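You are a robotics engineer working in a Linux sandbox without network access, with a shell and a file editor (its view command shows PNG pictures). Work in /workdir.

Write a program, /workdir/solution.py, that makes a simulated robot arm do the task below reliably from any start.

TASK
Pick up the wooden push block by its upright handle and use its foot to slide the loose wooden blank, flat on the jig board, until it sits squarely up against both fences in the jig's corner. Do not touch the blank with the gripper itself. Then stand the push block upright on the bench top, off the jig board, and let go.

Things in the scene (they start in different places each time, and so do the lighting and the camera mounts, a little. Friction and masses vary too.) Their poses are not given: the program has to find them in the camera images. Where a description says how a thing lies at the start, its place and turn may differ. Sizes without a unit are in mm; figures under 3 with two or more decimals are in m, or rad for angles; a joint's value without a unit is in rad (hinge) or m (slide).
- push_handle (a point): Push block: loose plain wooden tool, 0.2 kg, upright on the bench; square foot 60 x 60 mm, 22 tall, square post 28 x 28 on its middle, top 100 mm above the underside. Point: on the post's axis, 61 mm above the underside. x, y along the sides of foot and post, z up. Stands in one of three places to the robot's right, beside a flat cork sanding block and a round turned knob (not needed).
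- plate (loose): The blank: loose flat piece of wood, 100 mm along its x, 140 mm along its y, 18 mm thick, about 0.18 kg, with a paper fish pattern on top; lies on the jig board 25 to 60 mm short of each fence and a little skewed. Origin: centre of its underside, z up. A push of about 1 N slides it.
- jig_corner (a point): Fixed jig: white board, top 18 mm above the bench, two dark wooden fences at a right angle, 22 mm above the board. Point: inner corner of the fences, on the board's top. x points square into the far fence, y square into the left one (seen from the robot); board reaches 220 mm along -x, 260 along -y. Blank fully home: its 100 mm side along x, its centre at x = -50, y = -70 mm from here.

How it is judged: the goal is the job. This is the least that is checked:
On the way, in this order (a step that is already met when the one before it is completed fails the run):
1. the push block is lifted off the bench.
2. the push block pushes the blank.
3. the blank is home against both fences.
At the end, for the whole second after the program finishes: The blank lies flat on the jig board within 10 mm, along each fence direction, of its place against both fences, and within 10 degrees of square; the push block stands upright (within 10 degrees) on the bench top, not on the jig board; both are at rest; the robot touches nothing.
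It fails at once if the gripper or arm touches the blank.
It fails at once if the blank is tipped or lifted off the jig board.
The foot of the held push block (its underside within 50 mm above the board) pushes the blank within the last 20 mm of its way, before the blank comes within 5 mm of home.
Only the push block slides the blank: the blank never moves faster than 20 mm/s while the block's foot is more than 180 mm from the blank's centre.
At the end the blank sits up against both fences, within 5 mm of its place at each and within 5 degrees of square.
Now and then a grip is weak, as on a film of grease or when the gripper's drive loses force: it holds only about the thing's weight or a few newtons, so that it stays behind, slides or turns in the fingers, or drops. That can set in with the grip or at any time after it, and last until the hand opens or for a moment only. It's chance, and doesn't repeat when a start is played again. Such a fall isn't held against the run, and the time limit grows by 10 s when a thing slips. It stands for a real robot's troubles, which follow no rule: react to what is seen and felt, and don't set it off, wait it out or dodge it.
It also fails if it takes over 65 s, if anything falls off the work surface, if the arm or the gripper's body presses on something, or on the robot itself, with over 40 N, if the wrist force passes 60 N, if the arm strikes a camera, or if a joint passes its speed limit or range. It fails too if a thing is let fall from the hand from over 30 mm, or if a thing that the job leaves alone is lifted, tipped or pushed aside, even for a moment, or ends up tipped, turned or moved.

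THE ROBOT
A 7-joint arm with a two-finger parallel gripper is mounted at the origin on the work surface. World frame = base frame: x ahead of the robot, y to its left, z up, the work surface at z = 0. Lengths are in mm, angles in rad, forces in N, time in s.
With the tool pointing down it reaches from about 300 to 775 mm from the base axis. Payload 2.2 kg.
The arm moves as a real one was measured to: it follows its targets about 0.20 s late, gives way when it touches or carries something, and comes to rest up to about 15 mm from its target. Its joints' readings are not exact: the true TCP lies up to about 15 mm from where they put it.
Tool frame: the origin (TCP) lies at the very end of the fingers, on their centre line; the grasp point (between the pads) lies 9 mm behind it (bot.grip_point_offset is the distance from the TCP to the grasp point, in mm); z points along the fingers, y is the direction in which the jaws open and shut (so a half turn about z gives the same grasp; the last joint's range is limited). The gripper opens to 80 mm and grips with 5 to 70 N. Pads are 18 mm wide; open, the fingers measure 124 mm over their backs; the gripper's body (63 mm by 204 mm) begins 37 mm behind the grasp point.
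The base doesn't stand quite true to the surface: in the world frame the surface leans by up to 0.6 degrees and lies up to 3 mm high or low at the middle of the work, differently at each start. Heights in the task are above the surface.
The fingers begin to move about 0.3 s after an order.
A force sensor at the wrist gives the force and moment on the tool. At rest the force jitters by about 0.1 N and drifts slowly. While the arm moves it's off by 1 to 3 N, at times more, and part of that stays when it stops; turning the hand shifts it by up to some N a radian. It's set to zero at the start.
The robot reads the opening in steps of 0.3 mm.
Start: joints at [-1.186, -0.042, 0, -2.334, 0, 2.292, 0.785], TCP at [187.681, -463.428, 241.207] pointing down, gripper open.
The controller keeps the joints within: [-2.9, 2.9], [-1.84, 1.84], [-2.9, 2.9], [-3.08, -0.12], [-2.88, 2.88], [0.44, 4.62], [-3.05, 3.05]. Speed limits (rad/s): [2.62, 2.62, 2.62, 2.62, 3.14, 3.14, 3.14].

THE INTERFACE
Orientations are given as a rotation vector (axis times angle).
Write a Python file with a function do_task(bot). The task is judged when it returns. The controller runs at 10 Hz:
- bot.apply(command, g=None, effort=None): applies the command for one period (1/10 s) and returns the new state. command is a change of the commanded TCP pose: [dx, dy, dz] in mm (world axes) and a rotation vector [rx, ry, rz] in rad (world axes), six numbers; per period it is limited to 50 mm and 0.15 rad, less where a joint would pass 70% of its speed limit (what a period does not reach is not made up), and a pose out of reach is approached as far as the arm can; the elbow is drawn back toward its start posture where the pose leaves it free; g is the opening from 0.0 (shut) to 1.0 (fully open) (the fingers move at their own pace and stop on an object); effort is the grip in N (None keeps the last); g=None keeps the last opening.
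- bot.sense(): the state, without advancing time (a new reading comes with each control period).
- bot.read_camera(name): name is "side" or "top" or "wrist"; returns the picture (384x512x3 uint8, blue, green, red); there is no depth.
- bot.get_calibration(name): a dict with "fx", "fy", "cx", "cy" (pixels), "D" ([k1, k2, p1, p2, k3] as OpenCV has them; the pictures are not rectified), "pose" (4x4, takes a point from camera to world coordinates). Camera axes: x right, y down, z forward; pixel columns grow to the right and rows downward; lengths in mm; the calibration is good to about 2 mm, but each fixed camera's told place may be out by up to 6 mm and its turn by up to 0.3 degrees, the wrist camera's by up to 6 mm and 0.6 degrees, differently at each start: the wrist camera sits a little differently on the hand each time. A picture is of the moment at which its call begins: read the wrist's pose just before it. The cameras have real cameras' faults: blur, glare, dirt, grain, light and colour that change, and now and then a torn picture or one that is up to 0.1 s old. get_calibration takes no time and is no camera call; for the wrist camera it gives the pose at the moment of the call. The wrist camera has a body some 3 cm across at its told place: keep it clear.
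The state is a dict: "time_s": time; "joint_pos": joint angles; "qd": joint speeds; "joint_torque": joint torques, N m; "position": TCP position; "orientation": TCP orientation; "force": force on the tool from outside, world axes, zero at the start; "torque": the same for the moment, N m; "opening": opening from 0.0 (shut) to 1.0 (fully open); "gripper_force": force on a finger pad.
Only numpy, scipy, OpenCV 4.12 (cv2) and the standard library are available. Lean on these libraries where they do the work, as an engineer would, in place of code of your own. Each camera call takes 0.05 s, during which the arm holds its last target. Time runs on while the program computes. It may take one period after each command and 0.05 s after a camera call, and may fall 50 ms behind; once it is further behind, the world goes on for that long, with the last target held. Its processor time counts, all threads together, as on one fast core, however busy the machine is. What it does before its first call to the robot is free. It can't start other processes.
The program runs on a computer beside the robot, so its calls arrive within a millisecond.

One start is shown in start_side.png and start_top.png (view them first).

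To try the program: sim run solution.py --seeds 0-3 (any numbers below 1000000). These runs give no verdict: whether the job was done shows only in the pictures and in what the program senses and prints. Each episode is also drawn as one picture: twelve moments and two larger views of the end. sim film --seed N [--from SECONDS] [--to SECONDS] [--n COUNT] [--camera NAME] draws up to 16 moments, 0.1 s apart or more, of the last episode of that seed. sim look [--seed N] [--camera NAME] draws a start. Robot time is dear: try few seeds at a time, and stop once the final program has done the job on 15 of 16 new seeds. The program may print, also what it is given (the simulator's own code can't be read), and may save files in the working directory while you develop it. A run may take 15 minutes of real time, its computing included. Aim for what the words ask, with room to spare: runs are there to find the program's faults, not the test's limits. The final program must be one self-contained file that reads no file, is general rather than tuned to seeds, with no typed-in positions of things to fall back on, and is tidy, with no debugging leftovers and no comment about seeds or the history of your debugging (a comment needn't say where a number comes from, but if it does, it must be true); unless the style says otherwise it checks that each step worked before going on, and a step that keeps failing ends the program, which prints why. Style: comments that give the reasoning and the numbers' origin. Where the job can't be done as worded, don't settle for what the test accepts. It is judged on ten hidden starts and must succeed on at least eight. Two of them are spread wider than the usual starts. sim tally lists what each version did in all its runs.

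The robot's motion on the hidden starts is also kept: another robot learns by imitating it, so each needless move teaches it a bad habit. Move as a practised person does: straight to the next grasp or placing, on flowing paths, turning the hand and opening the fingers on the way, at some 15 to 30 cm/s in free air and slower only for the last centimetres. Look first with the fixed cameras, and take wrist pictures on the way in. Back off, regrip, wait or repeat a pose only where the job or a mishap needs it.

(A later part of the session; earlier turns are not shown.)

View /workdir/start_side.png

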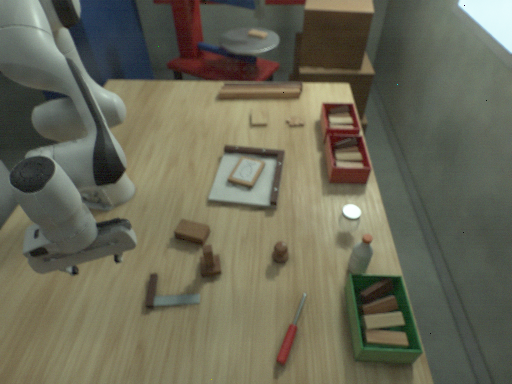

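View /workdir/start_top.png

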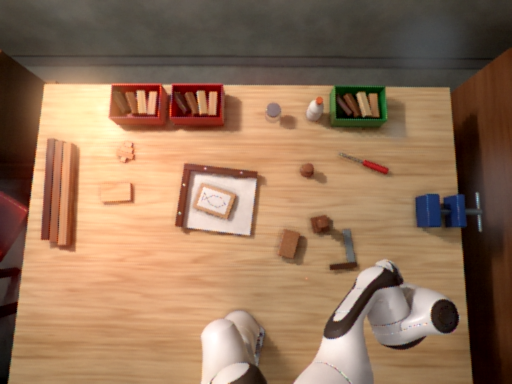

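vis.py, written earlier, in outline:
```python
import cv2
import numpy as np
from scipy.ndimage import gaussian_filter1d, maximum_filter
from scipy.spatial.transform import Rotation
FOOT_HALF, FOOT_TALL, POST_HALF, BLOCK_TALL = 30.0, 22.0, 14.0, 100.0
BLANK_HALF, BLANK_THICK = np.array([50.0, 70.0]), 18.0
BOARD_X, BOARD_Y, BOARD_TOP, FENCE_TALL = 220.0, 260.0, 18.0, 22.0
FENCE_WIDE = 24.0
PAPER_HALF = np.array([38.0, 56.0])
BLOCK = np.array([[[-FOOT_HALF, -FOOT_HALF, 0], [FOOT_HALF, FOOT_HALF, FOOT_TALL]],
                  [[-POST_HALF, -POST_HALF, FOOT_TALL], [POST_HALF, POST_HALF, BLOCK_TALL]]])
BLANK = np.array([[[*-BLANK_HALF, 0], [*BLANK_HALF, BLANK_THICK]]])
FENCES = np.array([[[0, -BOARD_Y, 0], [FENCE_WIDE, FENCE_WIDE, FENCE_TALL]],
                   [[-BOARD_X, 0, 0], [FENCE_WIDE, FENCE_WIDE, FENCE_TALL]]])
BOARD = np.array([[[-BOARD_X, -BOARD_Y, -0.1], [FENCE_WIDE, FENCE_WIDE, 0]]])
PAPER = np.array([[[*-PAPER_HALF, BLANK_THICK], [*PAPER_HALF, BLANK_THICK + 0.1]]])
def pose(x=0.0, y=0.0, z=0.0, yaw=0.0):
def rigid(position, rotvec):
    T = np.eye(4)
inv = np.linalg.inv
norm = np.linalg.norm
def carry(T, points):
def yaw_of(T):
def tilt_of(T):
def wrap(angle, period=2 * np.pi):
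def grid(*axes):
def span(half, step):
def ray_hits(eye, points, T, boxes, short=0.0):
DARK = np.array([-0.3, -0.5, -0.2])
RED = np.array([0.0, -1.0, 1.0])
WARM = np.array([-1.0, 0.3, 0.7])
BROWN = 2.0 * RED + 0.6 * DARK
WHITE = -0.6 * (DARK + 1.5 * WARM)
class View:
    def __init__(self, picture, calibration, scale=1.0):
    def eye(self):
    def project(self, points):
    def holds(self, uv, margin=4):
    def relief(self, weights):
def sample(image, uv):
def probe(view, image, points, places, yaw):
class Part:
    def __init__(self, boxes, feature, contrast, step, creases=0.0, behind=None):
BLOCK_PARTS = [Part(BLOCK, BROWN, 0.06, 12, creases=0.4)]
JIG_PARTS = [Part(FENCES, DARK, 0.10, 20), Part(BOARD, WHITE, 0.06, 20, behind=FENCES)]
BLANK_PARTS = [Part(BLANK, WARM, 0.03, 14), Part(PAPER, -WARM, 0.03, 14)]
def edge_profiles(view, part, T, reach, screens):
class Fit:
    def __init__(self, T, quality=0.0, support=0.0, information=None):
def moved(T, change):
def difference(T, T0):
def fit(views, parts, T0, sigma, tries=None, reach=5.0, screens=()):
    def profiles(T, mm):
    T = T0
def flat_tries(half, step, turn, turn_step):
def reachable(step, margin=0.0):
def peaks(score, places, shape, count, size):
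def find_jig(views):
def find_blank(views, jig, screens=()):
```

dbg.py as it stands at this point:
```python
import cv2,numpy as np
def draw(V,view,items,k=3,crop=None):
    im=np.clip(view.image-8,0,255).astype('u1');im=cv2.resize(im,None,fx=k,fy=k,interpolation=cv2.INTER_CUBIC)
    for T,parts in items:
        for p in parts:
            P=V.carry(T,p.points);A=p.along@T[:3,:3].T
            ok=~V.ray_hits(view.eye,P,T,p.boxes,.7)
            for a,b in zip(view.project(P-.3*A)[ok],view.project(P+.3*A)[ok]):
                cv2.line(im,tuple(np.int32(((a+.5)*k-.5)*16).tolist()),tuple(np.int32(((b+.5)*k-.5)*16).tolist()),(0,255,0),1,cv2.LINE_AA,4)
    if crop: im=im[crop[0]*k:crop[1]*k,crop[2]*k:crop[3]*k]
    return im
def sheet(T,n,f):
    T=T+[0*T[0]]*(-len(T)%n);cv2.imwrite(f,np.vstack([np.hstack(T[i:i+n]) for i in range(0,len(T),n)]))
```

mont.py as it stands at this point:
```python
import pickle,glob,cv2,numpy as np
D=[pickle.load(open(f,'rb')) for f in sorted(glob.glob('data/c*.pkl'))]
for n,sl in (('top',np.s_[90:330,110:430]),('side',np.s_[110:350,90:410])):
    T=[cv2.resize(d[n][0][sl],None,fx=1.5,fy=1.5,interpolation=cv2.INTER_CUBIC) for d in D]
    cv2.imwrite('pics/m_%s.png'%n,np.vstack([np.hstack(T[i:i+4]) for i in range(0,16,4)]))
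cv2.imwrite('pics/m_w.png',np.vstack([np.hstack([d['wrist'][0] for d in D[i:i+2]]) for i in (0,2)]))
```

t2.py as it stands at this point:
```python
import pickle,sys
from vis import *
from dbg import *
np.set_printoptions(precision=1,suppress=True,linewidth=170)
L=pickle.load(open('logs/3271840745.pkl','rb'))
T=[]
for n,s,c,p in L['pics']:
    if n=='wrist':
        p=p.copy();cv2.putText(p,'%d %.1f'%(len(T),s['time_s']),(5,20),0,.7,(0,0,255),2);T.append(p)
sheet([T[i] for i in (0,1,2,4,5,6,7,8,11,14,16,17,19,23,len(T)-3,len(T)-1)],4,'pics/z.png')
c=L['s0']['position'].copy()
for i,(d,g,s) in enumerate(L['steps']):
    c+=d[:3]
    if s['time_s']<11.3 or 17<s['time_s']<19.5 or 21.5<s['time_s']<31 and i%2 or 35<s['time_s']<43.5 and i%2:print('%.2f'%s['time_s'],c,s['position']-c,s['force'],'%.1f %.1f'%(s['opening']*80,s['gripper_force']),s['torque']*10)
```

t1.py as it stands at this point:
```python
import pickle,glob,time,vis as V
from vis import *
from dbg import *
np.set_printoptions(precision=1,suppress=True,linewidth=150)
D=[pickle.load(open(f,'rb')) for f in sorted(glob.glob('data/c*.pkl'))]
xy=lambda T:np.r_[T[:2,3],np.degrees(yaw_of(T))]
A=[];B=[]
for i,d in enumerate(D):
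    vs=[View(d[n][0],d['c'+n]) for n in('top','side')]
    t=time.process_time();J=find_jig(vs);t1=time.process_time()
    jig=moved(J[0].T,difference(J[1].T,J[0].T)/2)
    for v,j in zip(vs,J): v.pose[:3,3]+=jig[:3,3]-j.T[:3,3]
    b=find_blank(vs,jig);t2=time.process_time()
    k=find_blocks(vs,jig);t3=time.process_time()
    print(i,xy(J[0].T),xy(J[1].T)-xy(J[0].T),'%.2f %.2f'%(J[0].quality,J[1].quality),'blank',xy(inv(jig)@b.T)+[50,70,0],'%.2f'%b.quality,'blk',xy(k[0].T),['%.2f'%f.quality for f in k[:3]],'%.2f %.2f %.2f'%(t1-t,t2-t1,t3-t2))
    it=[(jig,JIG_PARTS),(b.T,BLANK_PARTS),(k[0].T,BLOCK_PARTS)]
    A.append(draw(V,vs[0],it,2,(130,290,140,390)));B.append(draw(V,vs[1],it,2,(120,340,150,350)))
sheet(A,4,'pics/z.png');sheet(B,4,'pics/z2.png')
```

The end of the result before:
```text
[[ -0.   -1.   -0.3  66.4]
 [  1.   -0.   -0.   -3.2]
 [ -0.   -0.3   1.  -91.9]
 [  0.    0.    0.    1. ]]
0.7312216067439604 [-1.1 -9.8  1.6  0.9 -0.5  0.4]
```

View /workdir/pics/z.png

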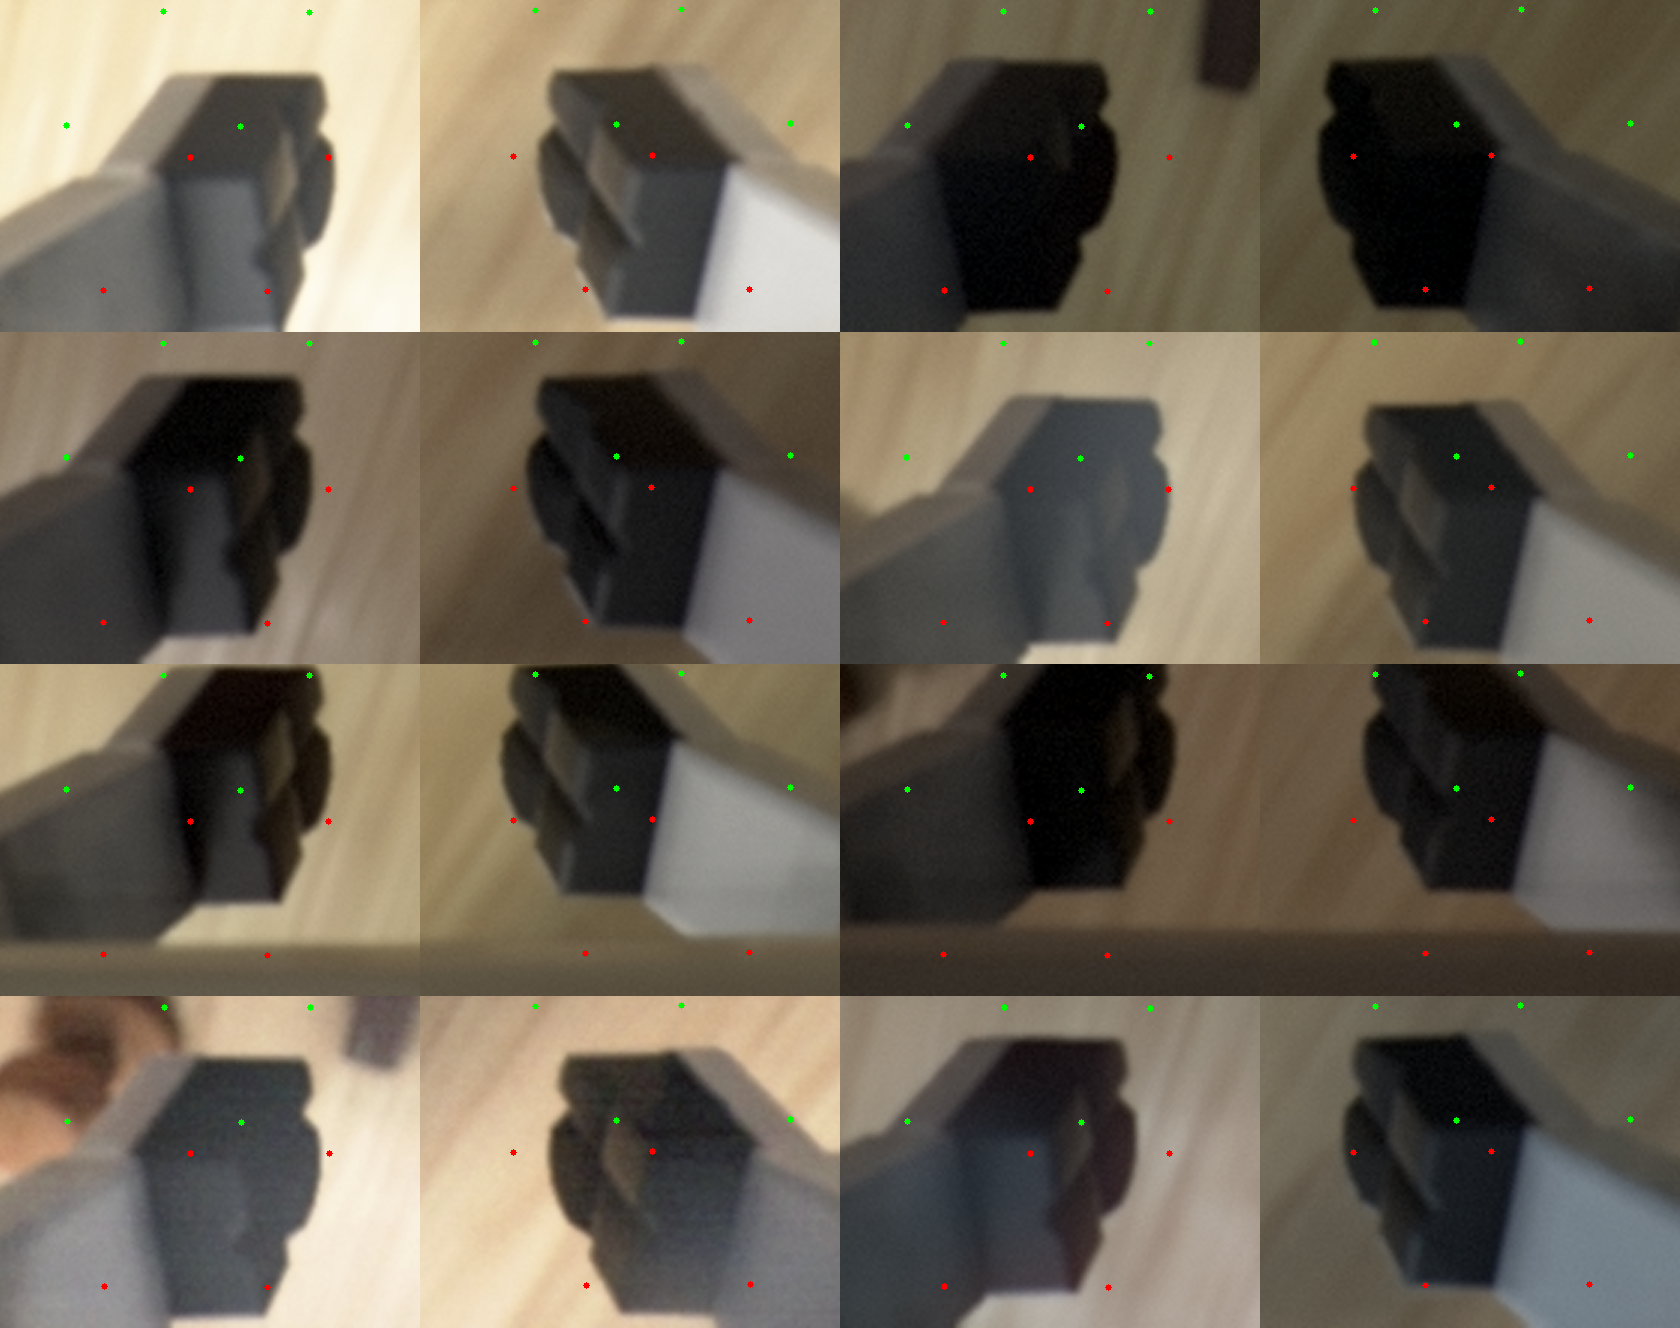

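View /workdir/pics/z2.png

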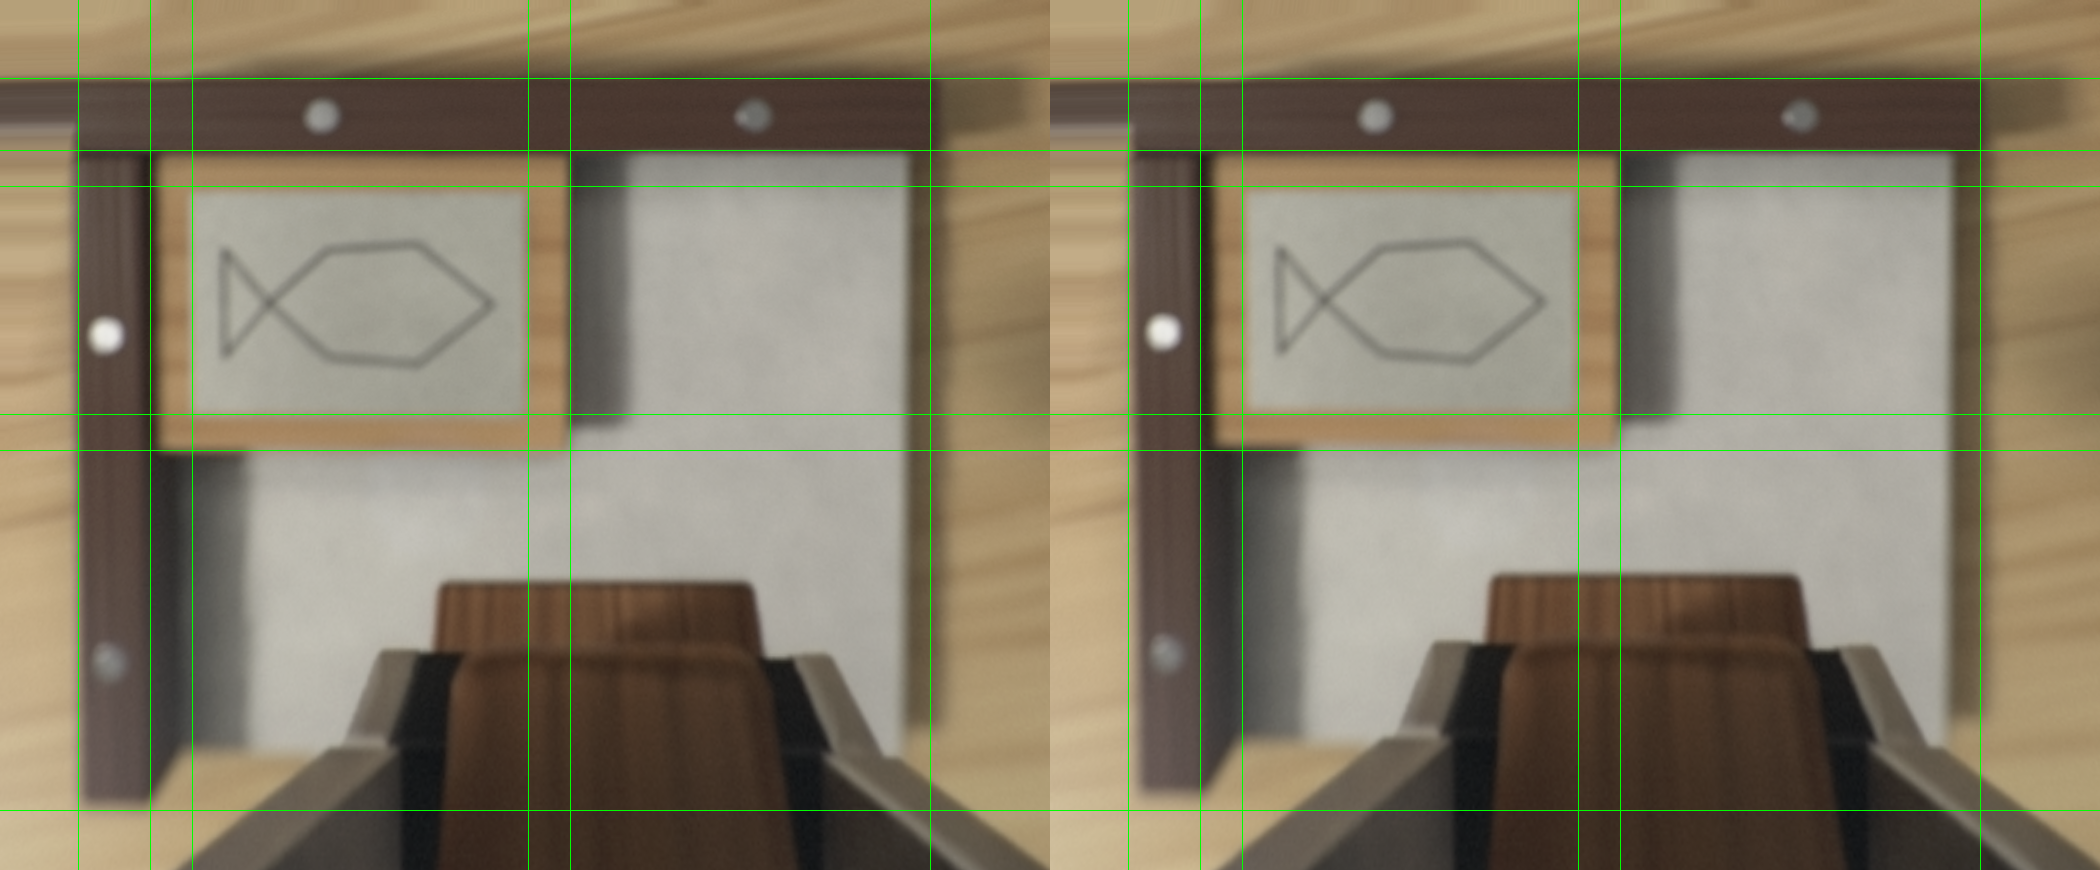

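```bash
cd /workdir; cat > t4.py <<'E'
import pickle,glob,vis as V,time
from vis import *
from dbg import *
np.set_printoptions(precision=1,suppress=True,linewidth=170)
def both(b):
    b=np.array(b,float);m=b.copy();m[:,:,1]=-b[:,::-1,1];return np.r_[b,m]
def finger_boxes(gap):
    h=gap/2
    return both([[[-10,h+1,-20],[10,h+15,0]],[[-12,h+6,-50],[12,h+26,-18]],[[-32,0,-80],[32,102,-46]]])
def pads(gap):
    h=gap/2
    return Part(both([[[-8.75,h+1,-18],[8.75,h+9,-.5]]]),DARK-1.5*WARM,.1,3,behind=both([[[-12,h+10,-50],[12,h+30,2]]]))
D=[pickle.load(open(f,'rb')) for f in sorted(glob.glob('data/c*.pkl'))]
def cal(p,c,s):
    v=View(p,c,.5);H=rigid(s['position'],s['orientation']);P=pads(s['opening']*80)
    f=fit([v],[P],H,[4,4,4,0,0,0],grid(span(8,1),span(8,1),span(8,1),[0],[0],[0]),14)
    return v,f,P,(inv(H)@f.T)[:3,3]
T=[];O=[]
for d in D:
    v,f,P,o=cal(d['wrist'][0],d['cwrist'],d['s']);print(o,'%.2f'%f.quality,cal(d['wrist'][1],d['cwrist'],d['s'])[3],'%.1f'%norm(o));O.append(o)
    T.append(draw(V,v,[(f.T,[P])],3,(130,192,20,240)))
print(np.mean(O,0))
sheet(T,3,'pics/z.png')
L=pickle.load(open('logs/3271840745.pkl','rb'));jig,b,k=L['notes']
W=[p for p in L['pics'] if p[0]=='wrist']
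dd=lambda T,T0:difference(T,T0)*[1,1,1,57,57,57]
for n,s,c,p in W[:2]: print(cal(p,c,s)[3])
off=cal(W[0][3],W[0][2],W[0][1])[3]
grip=None;T=[];blank=jig@b
for i,(n,s,c,p) in enumerate(W):
    t=time.process_time()
    v=View(p,c,.5);H=rigid(s['position'],s['orientation']);v.pose[:3,3]-=H[:3,:3]@off
    v.screens=[(H,finger_boxes(s['opening']*80))]
    if i<4:
        f=fit([v],BLOCK_PARTS,k,[20,20,10,.02,.02,.2],grid(span(20,2),span(20,2),span(8,4),[0],[0],span(.08,.04)),30);k=f.T
        print(i,'blk',dd(k,np.eye(4)),'%.2f %.0f'%(f.quality,f.support));grip=inv(H)@k;it=[(k,BLOCK_PARTS)]
    else:
        g0=H@grip;tr=grid(span(12,2),span(20,2),span(.3,.03))
        piv=carry(H,[0,0,-9]);tries=np.array([np.r_[a*H[:3,0]+z*H[:3,2]+np.cross(r*H[:3,1],g0[:3,3]-piv),r*H[:3,1]] for a,z,r in tr])
        f=fit([v],BLOCK_PARTS,g0,[10,10,10,.2,.2,.02],tries,35);grip=inv(H)@f.T
        print(i,'%.1f'%s['time_s'],'grip',dd(grip@np.diag([1,-1,-1,1.]),np.eye(4)),'%.2f %.0f'%(f.quality,f.support),'z %.1f'%f.T[2,3],end=' ');it=[(f.T,BLOCK_PARTS)]
        if i>5:
            sc=[(f.T,BLOCK)]
            j=fit([v],JIG_PARTS,jig,[20,20,8,0,0,.03],grid(span(20,2),span(20,2),span(12,3),[0],[0],span(.02,.02)),30,sc+[(blank,BLANK)]);jig=j.T
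            bb=fit([v],BLANK_PARTS,blank,[20,20,8,0,0,.2],grid(span(26,2),span(26,2),span(12,4),[0],[0],span(.12,.03)),40,sc+[(jig,FENCES)]);blank=bb.T
            print('jig',dd(jig,np.eye(4))[[0,1,2,5]],'%.2f %.0f'%(j.quality,j.support),'blank',dd(inv(jig)@blank,pose(-50,-70))[[0,1,5]],'%.1f %.2f %.0f'%(blank[2,3],bb.quality,bb.support),end='')
            it+=[(jig,JIG_PARTS),(blank,BLANK_PARTS)]
        print()
    T.append(draw(V,v,it,2))
sheet([T[i] for i in (0,1,2,4,5,6,7,8,11,14,16,17,19,23,31,33)],4,'pics/z2.png')
E
OMP_NUM_THREADS=1 python3 t4.py
```

View /workdir/pics/z.png

View /workdir/pics/z2.png

```text
[-5.1  1.6 -1.9] 0.85 [-5.1  1.6 -1.9] 5.7
[-4.1 -4.7 -1.3] 0.84 [-4.1 -4.6 -1.4] 6.3
[-1.5 -0.2 -2.4] 0.85 [-1.5 -0.2 -2.4] 2.8
[-6.3  0.1  0.6] 0.83 [-6.3  0.1  0.6] 6.3
[ 0.1 -0.4  5.7] 0.80 [ 0.1 -0.4  5.6] 5.7
[3.1 0.8 3.7] 0.80 [3.1 0.8 3.7] 4.9
[-1.9  1.3 -4.4] 0.86 [-1.9  1.3 -4.4] 5.0
[-0.8 -2.2 -0.4] 0.80 [-0.8 -2.2 -0.4] 2.4
[-4.3 -4.3  3.8] 0.77 [-4.3 -4.3  3.8] 7.1
[-3.1 -2.9 -1.4] 0.80 [-3.1 -2.9 -1.4] 4.5
[-1.9  1.7 -1.7] 0.84 [-1.9  1.7 -1.6] 3.1
[-6.6  0.8  1.7] 0.83 [-6.6  0.8  1.7] 6.9
[-2.1  2.1 -2.9] 0.82 [-2.1  2.1 -2.9] 4.2
[ 1.3 -1.  -3. ] 0.78 [ 1.4 -1.  -3. ] 3.4
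[-4.6  0.8 -1.4] 0.86 [-4.6  0.9 -1.3] 4.8
[-0.3 -6.  -3.7] 0.84 [-0.3 -6.  -3.7] 7.1
[-2.4 -0.8 -0.6]
[-6.7  0.1  0.4]
[-6.6  0.1  0.5]
0 blk [ 499.1 -382.3   -7.7   -0.4   -1.   -25.6] 0.68 25
1 blk [ 499.2 -380.9   -7.    -1.4   -1.8  -26.5] 0.66 22
2 blk [ 499.1 -379.3   -5.2   -1.8   -2.5  -26.6] 0.68 20
3 blk [ 499.2 -379.6   -4.9   -1.9   -3.   -26.7] 0.69 19
4 7.7 grip [14.2 -2.5 47.3 -0.3 -0.8  0.4] 0.53 13 z 8.6 
5 9.2 grip [10.4  1.6 60.4 -3.  -1.8  0. ] 0.76 21 z 78.8 
6 11.2 grip [ -4.1   0.7  68.1  -1.9 -14.8  -0.4] 0.72 21 z 68.2 jig [612.5  82.9  17.8 -11.5] 0.89 15 blank [-40.9 -33.7 -11.9] 17.7 0.91 31
7 12.9 grip [ -4.    0.7  68.4  -1.7 -13.6  -0.6] 0.76 20 z 47.4 jig [612.5  90.3  16.3 -11.1] 0.57 11 blank [-38.7 -36.2 -12.7] 22.4 0.97 27
8 14.1 grip [ -3.5   0.8  67.2  -1.2 -10.5  -0.6] 0.71 19 z 27.6 jig [612.   92.6  16.2 -11. ] 0.50 8 blank [-38.4 -37.5 -12.7] 22.4 0.97 24
9 19.5 grip [ 9.6  0.8 59.4 -0.2  3.8  0.3] 0.77 21 z 14.6 jig [611.2  93.1  16.3 -11.1] 0.45 7 blank [-38.1 -37.6 -12.6] 22.1 0.96 24
10 20.5 grip [10.6  0.5 59.4  0.1  4.3  0.5] 0.77 21 z 14.6 jig [611.1  93.2  16.3 -11. ] 0.44 7 blank [-38.2 -37.6 -12.7] 22.1 0.96 24
11 21.6 grip [10.3  0.6 60.2 -0.1  4.4  0.6] 0.78 21 z 15.3 jig [611.1  92.   15.8 -11.1] 0.46 7 blank [-37.9 -36.8 -12.5] 22.0 0.96 24
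12 21.7 grip [10.2  0.6 60.3 -0.1  4.3  0.6] 0.79 21 z 15.3 jig [610.9  93.2  15.3 -11.1] 0.48 8 blank [-37.6 -37.9 -12.6] 22.0 0.96 24
13 22.8 grip [ 5.9  0.6 62.4 -0.1  0.9  0.8] 0.67 17 z 16.8 jig [609.7  93.4  13.4 -11.2] 0.49 8 blank [-35.9 -38.9 -12.7] 21.8 0.92 28
14 23.8 grip [ 3.   0.1 60.8  0.7 -5.9  0.7] 0.72 19 z 18.7 jig [607.7  67.   20.9 -10.3] 0.56 6 blank [-27.3 -11.7  -7.5] 21.6 0.82 26
15 24.9 grip [ 2.5 -0.  60.7  1.3 -5.1  0.6] 0.69 18 z 18.8 jig [607.4  65.4  21.7 -10.5] 0.58 6 blank [-9.2 -8.8 -3. ] 21.9 0.76 24
16 25.9 grip [ 4.3  0.  63.3  1.6 -3.5  0.1] 0.53 14 z 18.9 jig [607.4  65.5  21.3 -10.2] 0.64 4 blank [-0.4 -8.8 -1. ] 22.0 0.86 27
17 27.0 grip [ 0.1  0.1 62.7  0.7 -7.9 -0.1] 0.58 15 z 20.4 jig [607.3  64.8  21.2 -10.3] 0.62 5 blank [-0.4 -8.6 -0.9] 21.8 0.83 26
18 28.0 grip [-3.2 -0.1 62.8  0.9 -9.8 -0.5] 0.55 14 z 21.3 jig [607.3  64.5  21.1 -10.2] 0.60 4 blank [-0.1 -8.6 -1. ] 21.6 0.81 25
19 29.7 grip [-38.6   0.2  50.6   0.2 -32.2  -0.8] 0.74 11 z 33.5 jig [606.4  63.7  20.6 -10.1] 0.61 4 blank [-0.4 -8.4 -1.1] 20.9 0.77 35
20 31.0 grip [-38.6  -0.6  46.8  -0.7 -36.4  -0.5] 0.56 6 z 32.7 jig [607.1  67.4  20.7 -10. ] 0.61 6 blank [-0.9 -9.6 -1. ] 21.6 0.93 26
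21 32.5 grip [-40.8   0.6  45.1  -1.2 -40.8  -0.8] 0.60 3 z 33.8 jig [610.5  85.2  20.4 -10.9] 0.99 5 blank [ -1.7 -31.3  -0.4] 21.6 0.92 5
22 33.9 grip [-38.7   0.7  53.   -2.  -35.2  -0.6] 0.48 5 z 28.6 jig [607.2  83.2  22.2 -10.8] 0.72 10 blank [ -2.1 -28.6   0.2] 13.5 0.83 16
23 35.0 grip [-46.5   0.6  44.7   0.  -37.8  -1. ] 0.77 7 z 38.0 jig [609.   82.8  24.3 -11.2] 0.63 10 blank [ -3.9 -28.6   0.4] 12.5 0.83 17
24 35.1 grip [-46.4   0.4  44.3   0.1 -37.9  -0.8] 0.73 7 z 38.3 jig [609.2  82.8  24.9 -11.2] 0.58 9 blank [ -4.1 -28.6   0.4] 12.4 0.85 18
25 36.2 grip [-46.3   0.4  44.3   0.  -37.8  -0.7] 0.76 7 z 38.2 jig [610.3  85.4  34.  -10.9] 0.57 9 blank [ -4.1 -31.9   0. ] 13.5 0.83 20
26 37.2 grip [-45.7  -0.5  44.    0.3 -37.6  -0.1] 0.85 8 z 38.5 jig [612.7  89.8  40.8 -10.9] 0.59 10 blank [ -4.5 -37.   -0.7] 14.8 0.74 17
27 38.3 grip [-45.7  -0.3  44.4  -0.1 -37.5   0.4] 0.83 8 z 38.1 jig [612.9  90.8  37.1 -11. ] 0.57 11 blank [ -4.3 -27.   -0.5] 14.7 0.66 16
28 39.3 grip [-45.8  -0.4  44.6  -0.1 -37.5   0.8] 0.89 8 z 38.0 jig [615.   98.6  46.7 -10.7] 0.64 13 blank [ -5.5 -14.8  -1. ] 14.9 0.67 16
29 40.4 grip [-45.8  -0.2  44.5  -0.4 -37.5   1.1] 0.82 8 z 38.3 jig [615.4  98.1  45.3 -10.8] 0.61 13 blank [ -5.  -13.3  -0.7] 15.1 0.66 16
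30 41.4 grip [-45.9  -0.   44.5  -0.6 -37.5   1.3] 0.79 7 z 38.9 jig [616.1  99.1  46.  -10.9] 0.65 13 blank [ -5.5 -14.5  -0.1] 15.0 0.67 16
31 43.1 grip [-45.9   0.5  44.6  -1.1 -37.5   1.5] 0.83 8 z 39.7 jig [616.6  99.7  45.5 -10.9] 0.63 13 blank [ -5.4 -15.3  -0.1] 16.6 0.82 16
32 44.4 grip [-46.2  -0.5  44.    0.  -37.9   0.5] 0.82 8 z 38.8 jig [613.7  94.1  43.4 -10.6] 0.62 12 blank [-4.8 -9.9 -0.1] 16.0 0.89 17
33 46.1 grip [-47.7   0.2  42.7  -0.4 -42.5   0.3] 0.98 9 z 142.8 jig [613.6  94.5  46.1 -11. ] 0.46 21 blank [  1.2 -13.1  -0. ] 20.5 0.81 41
```

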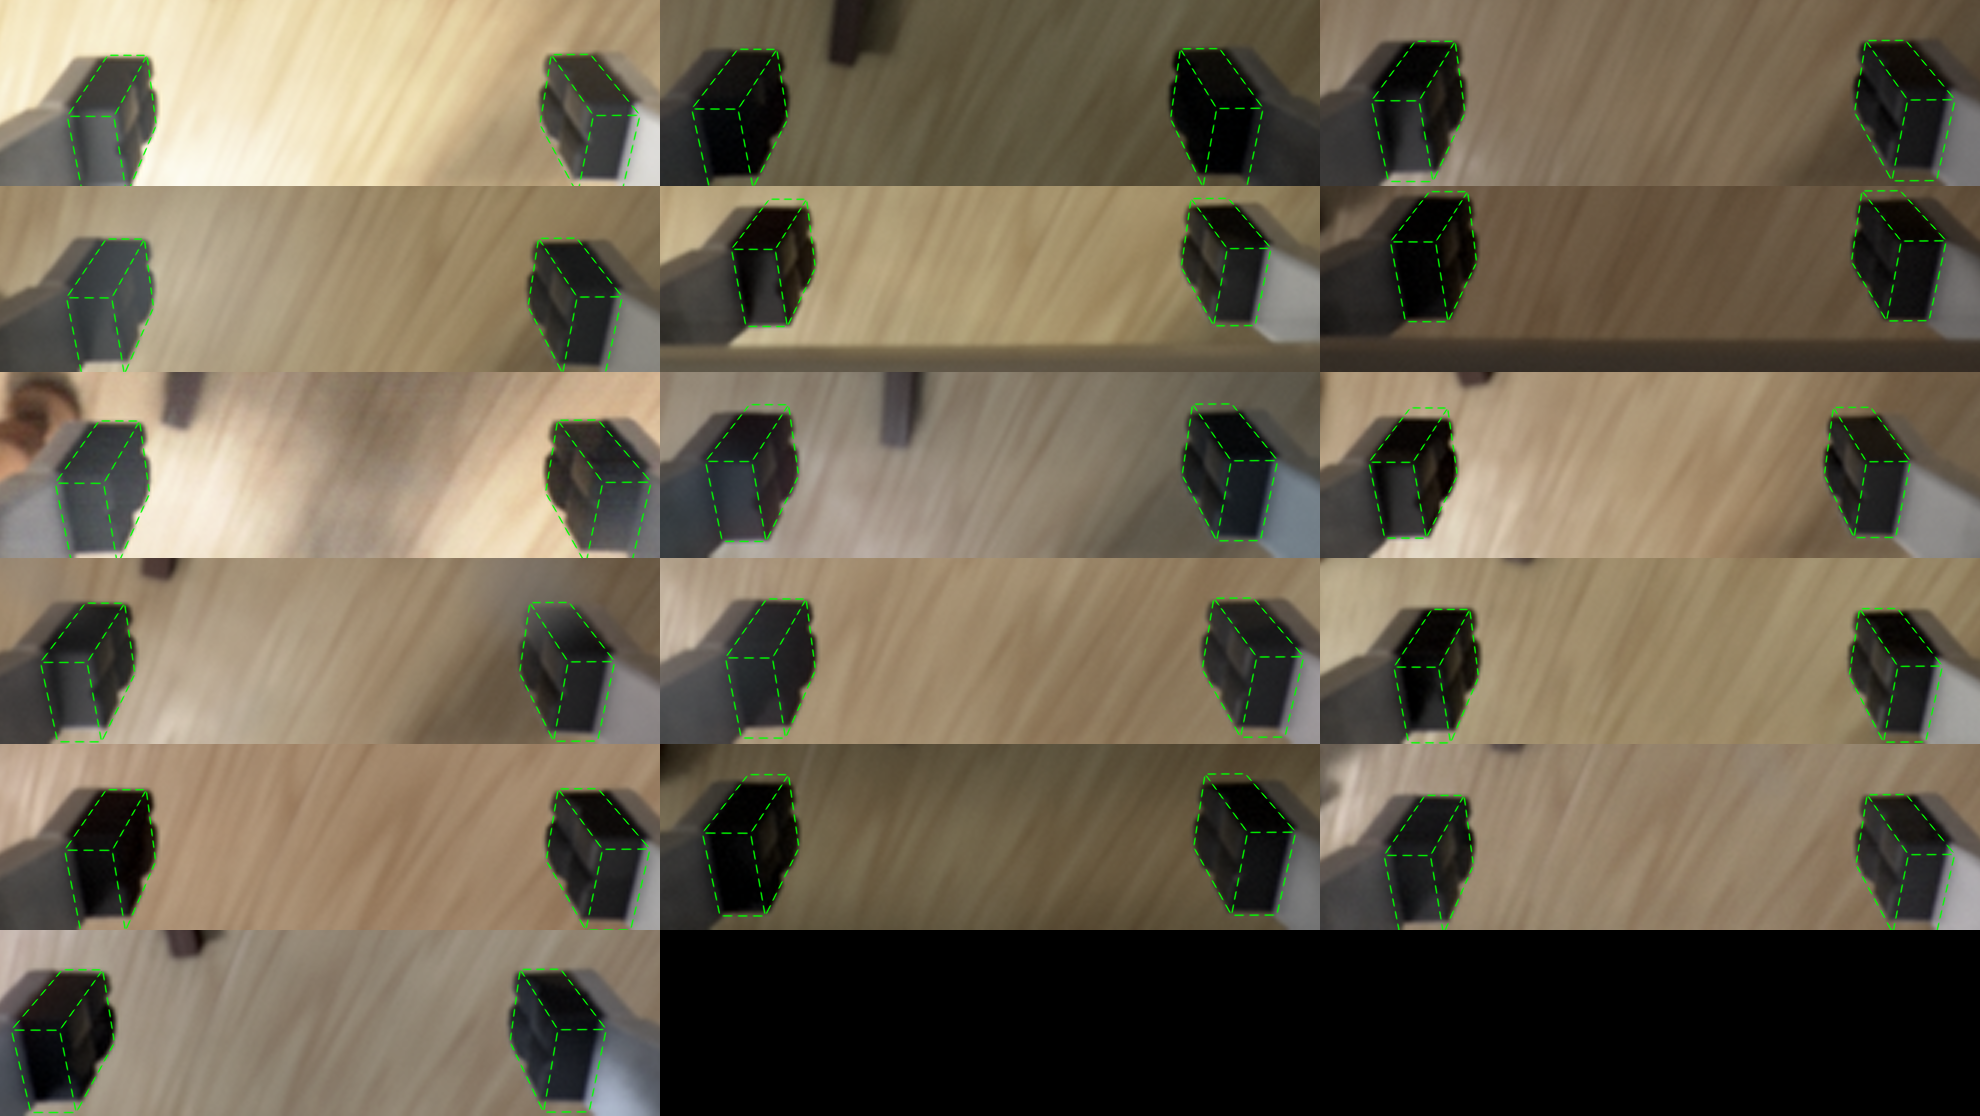

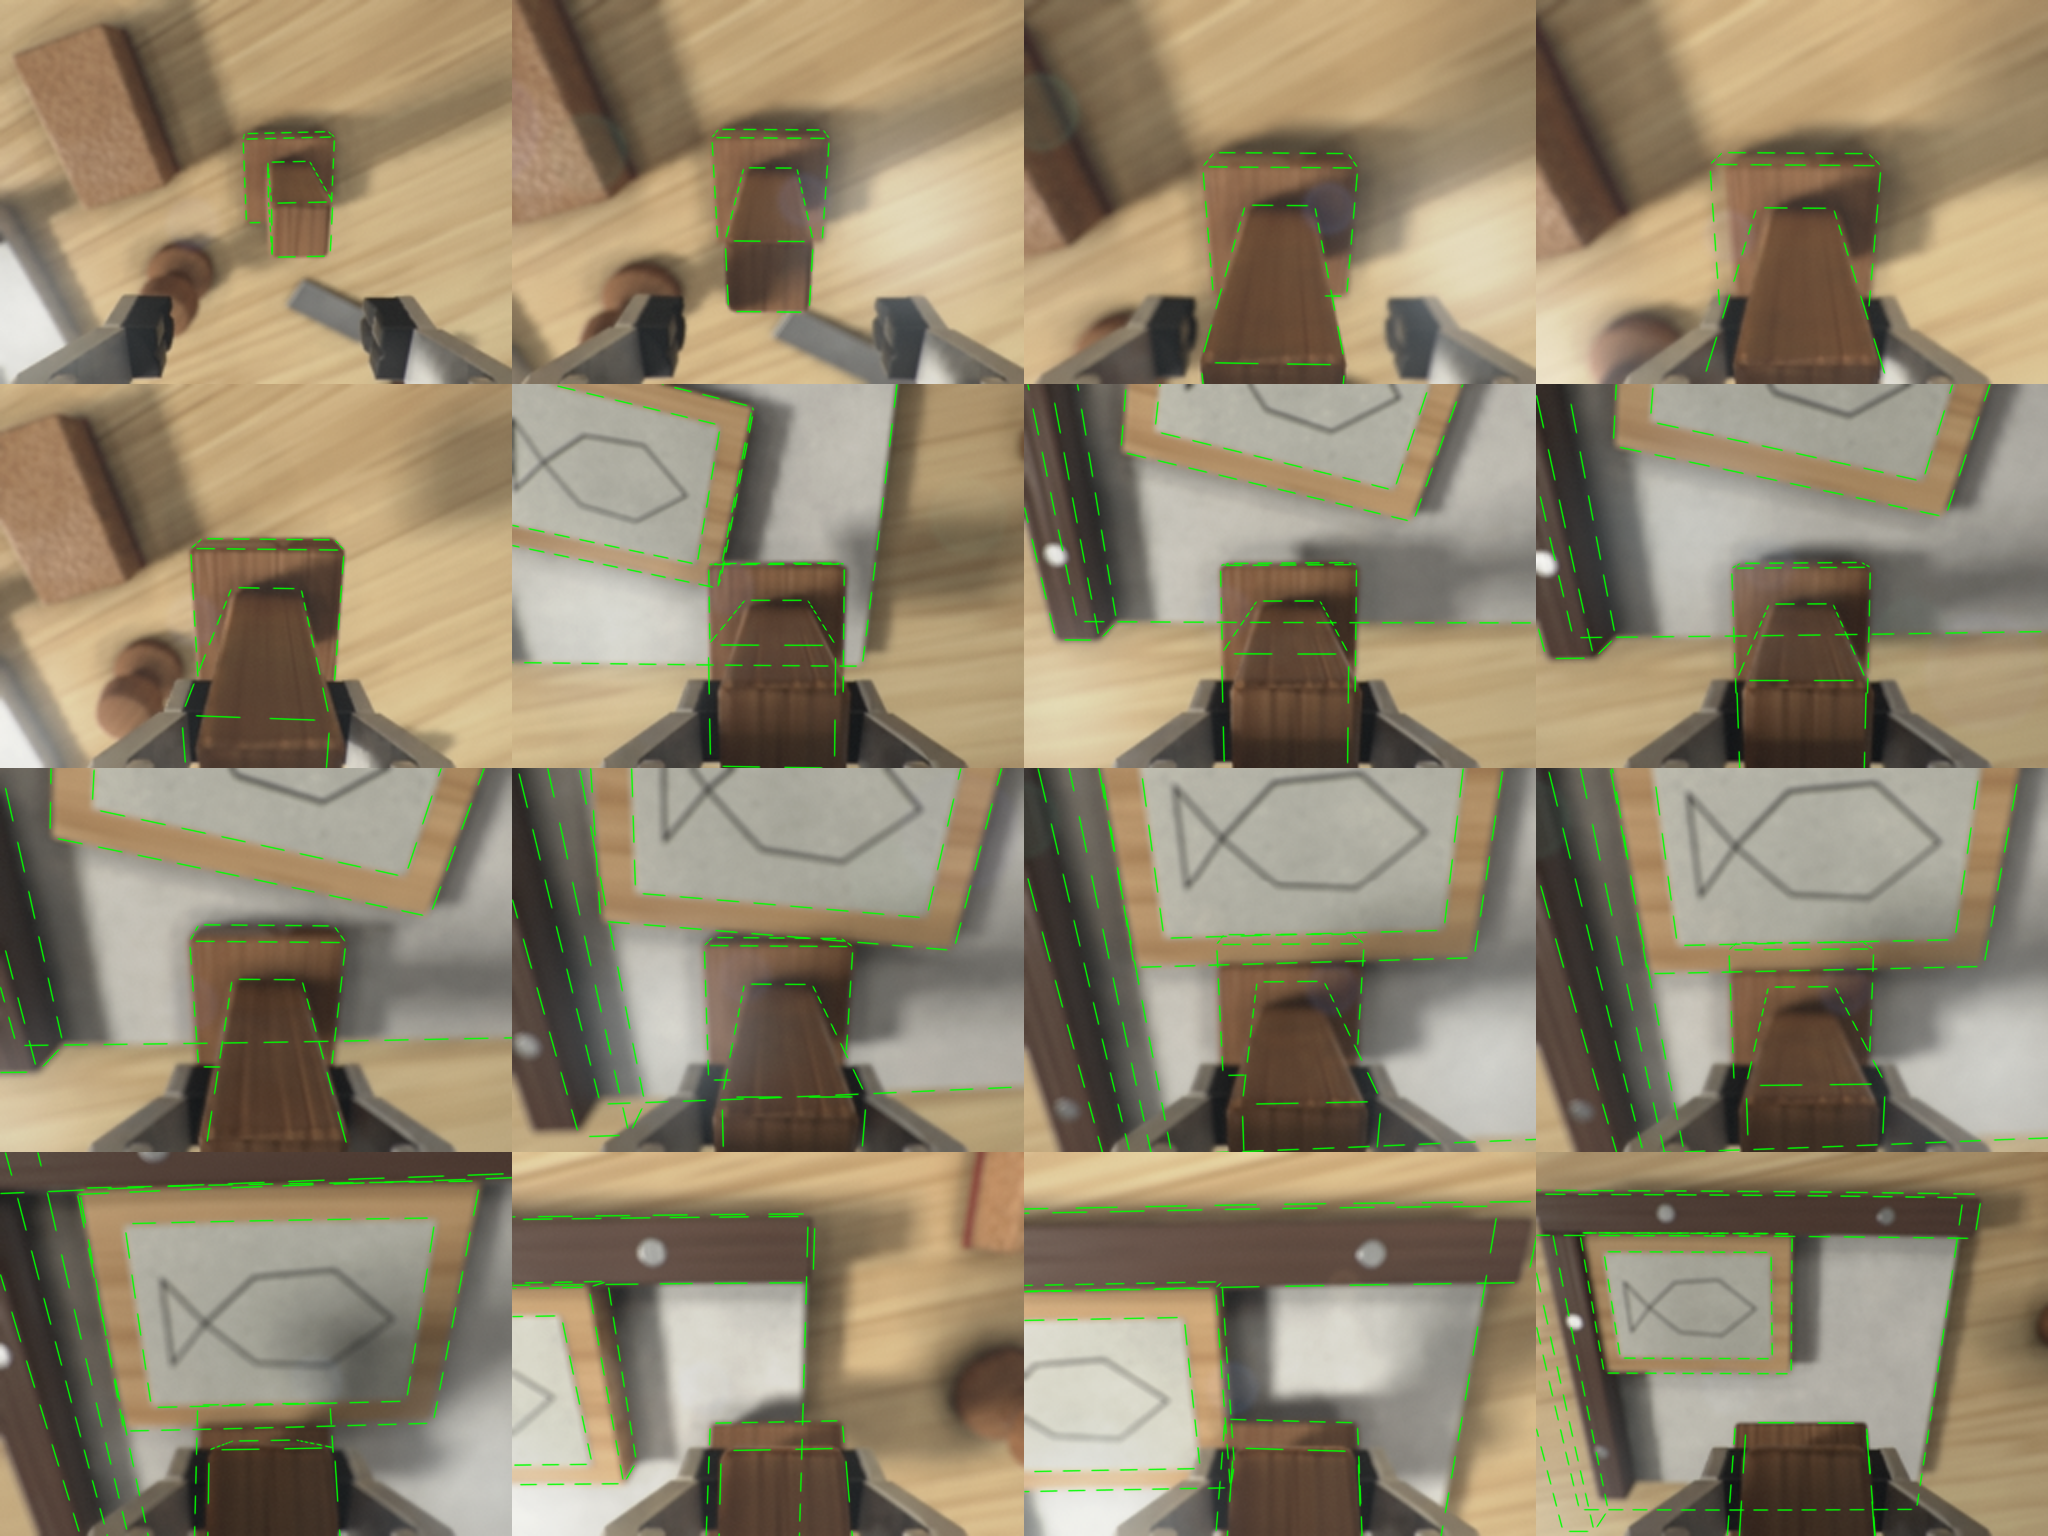

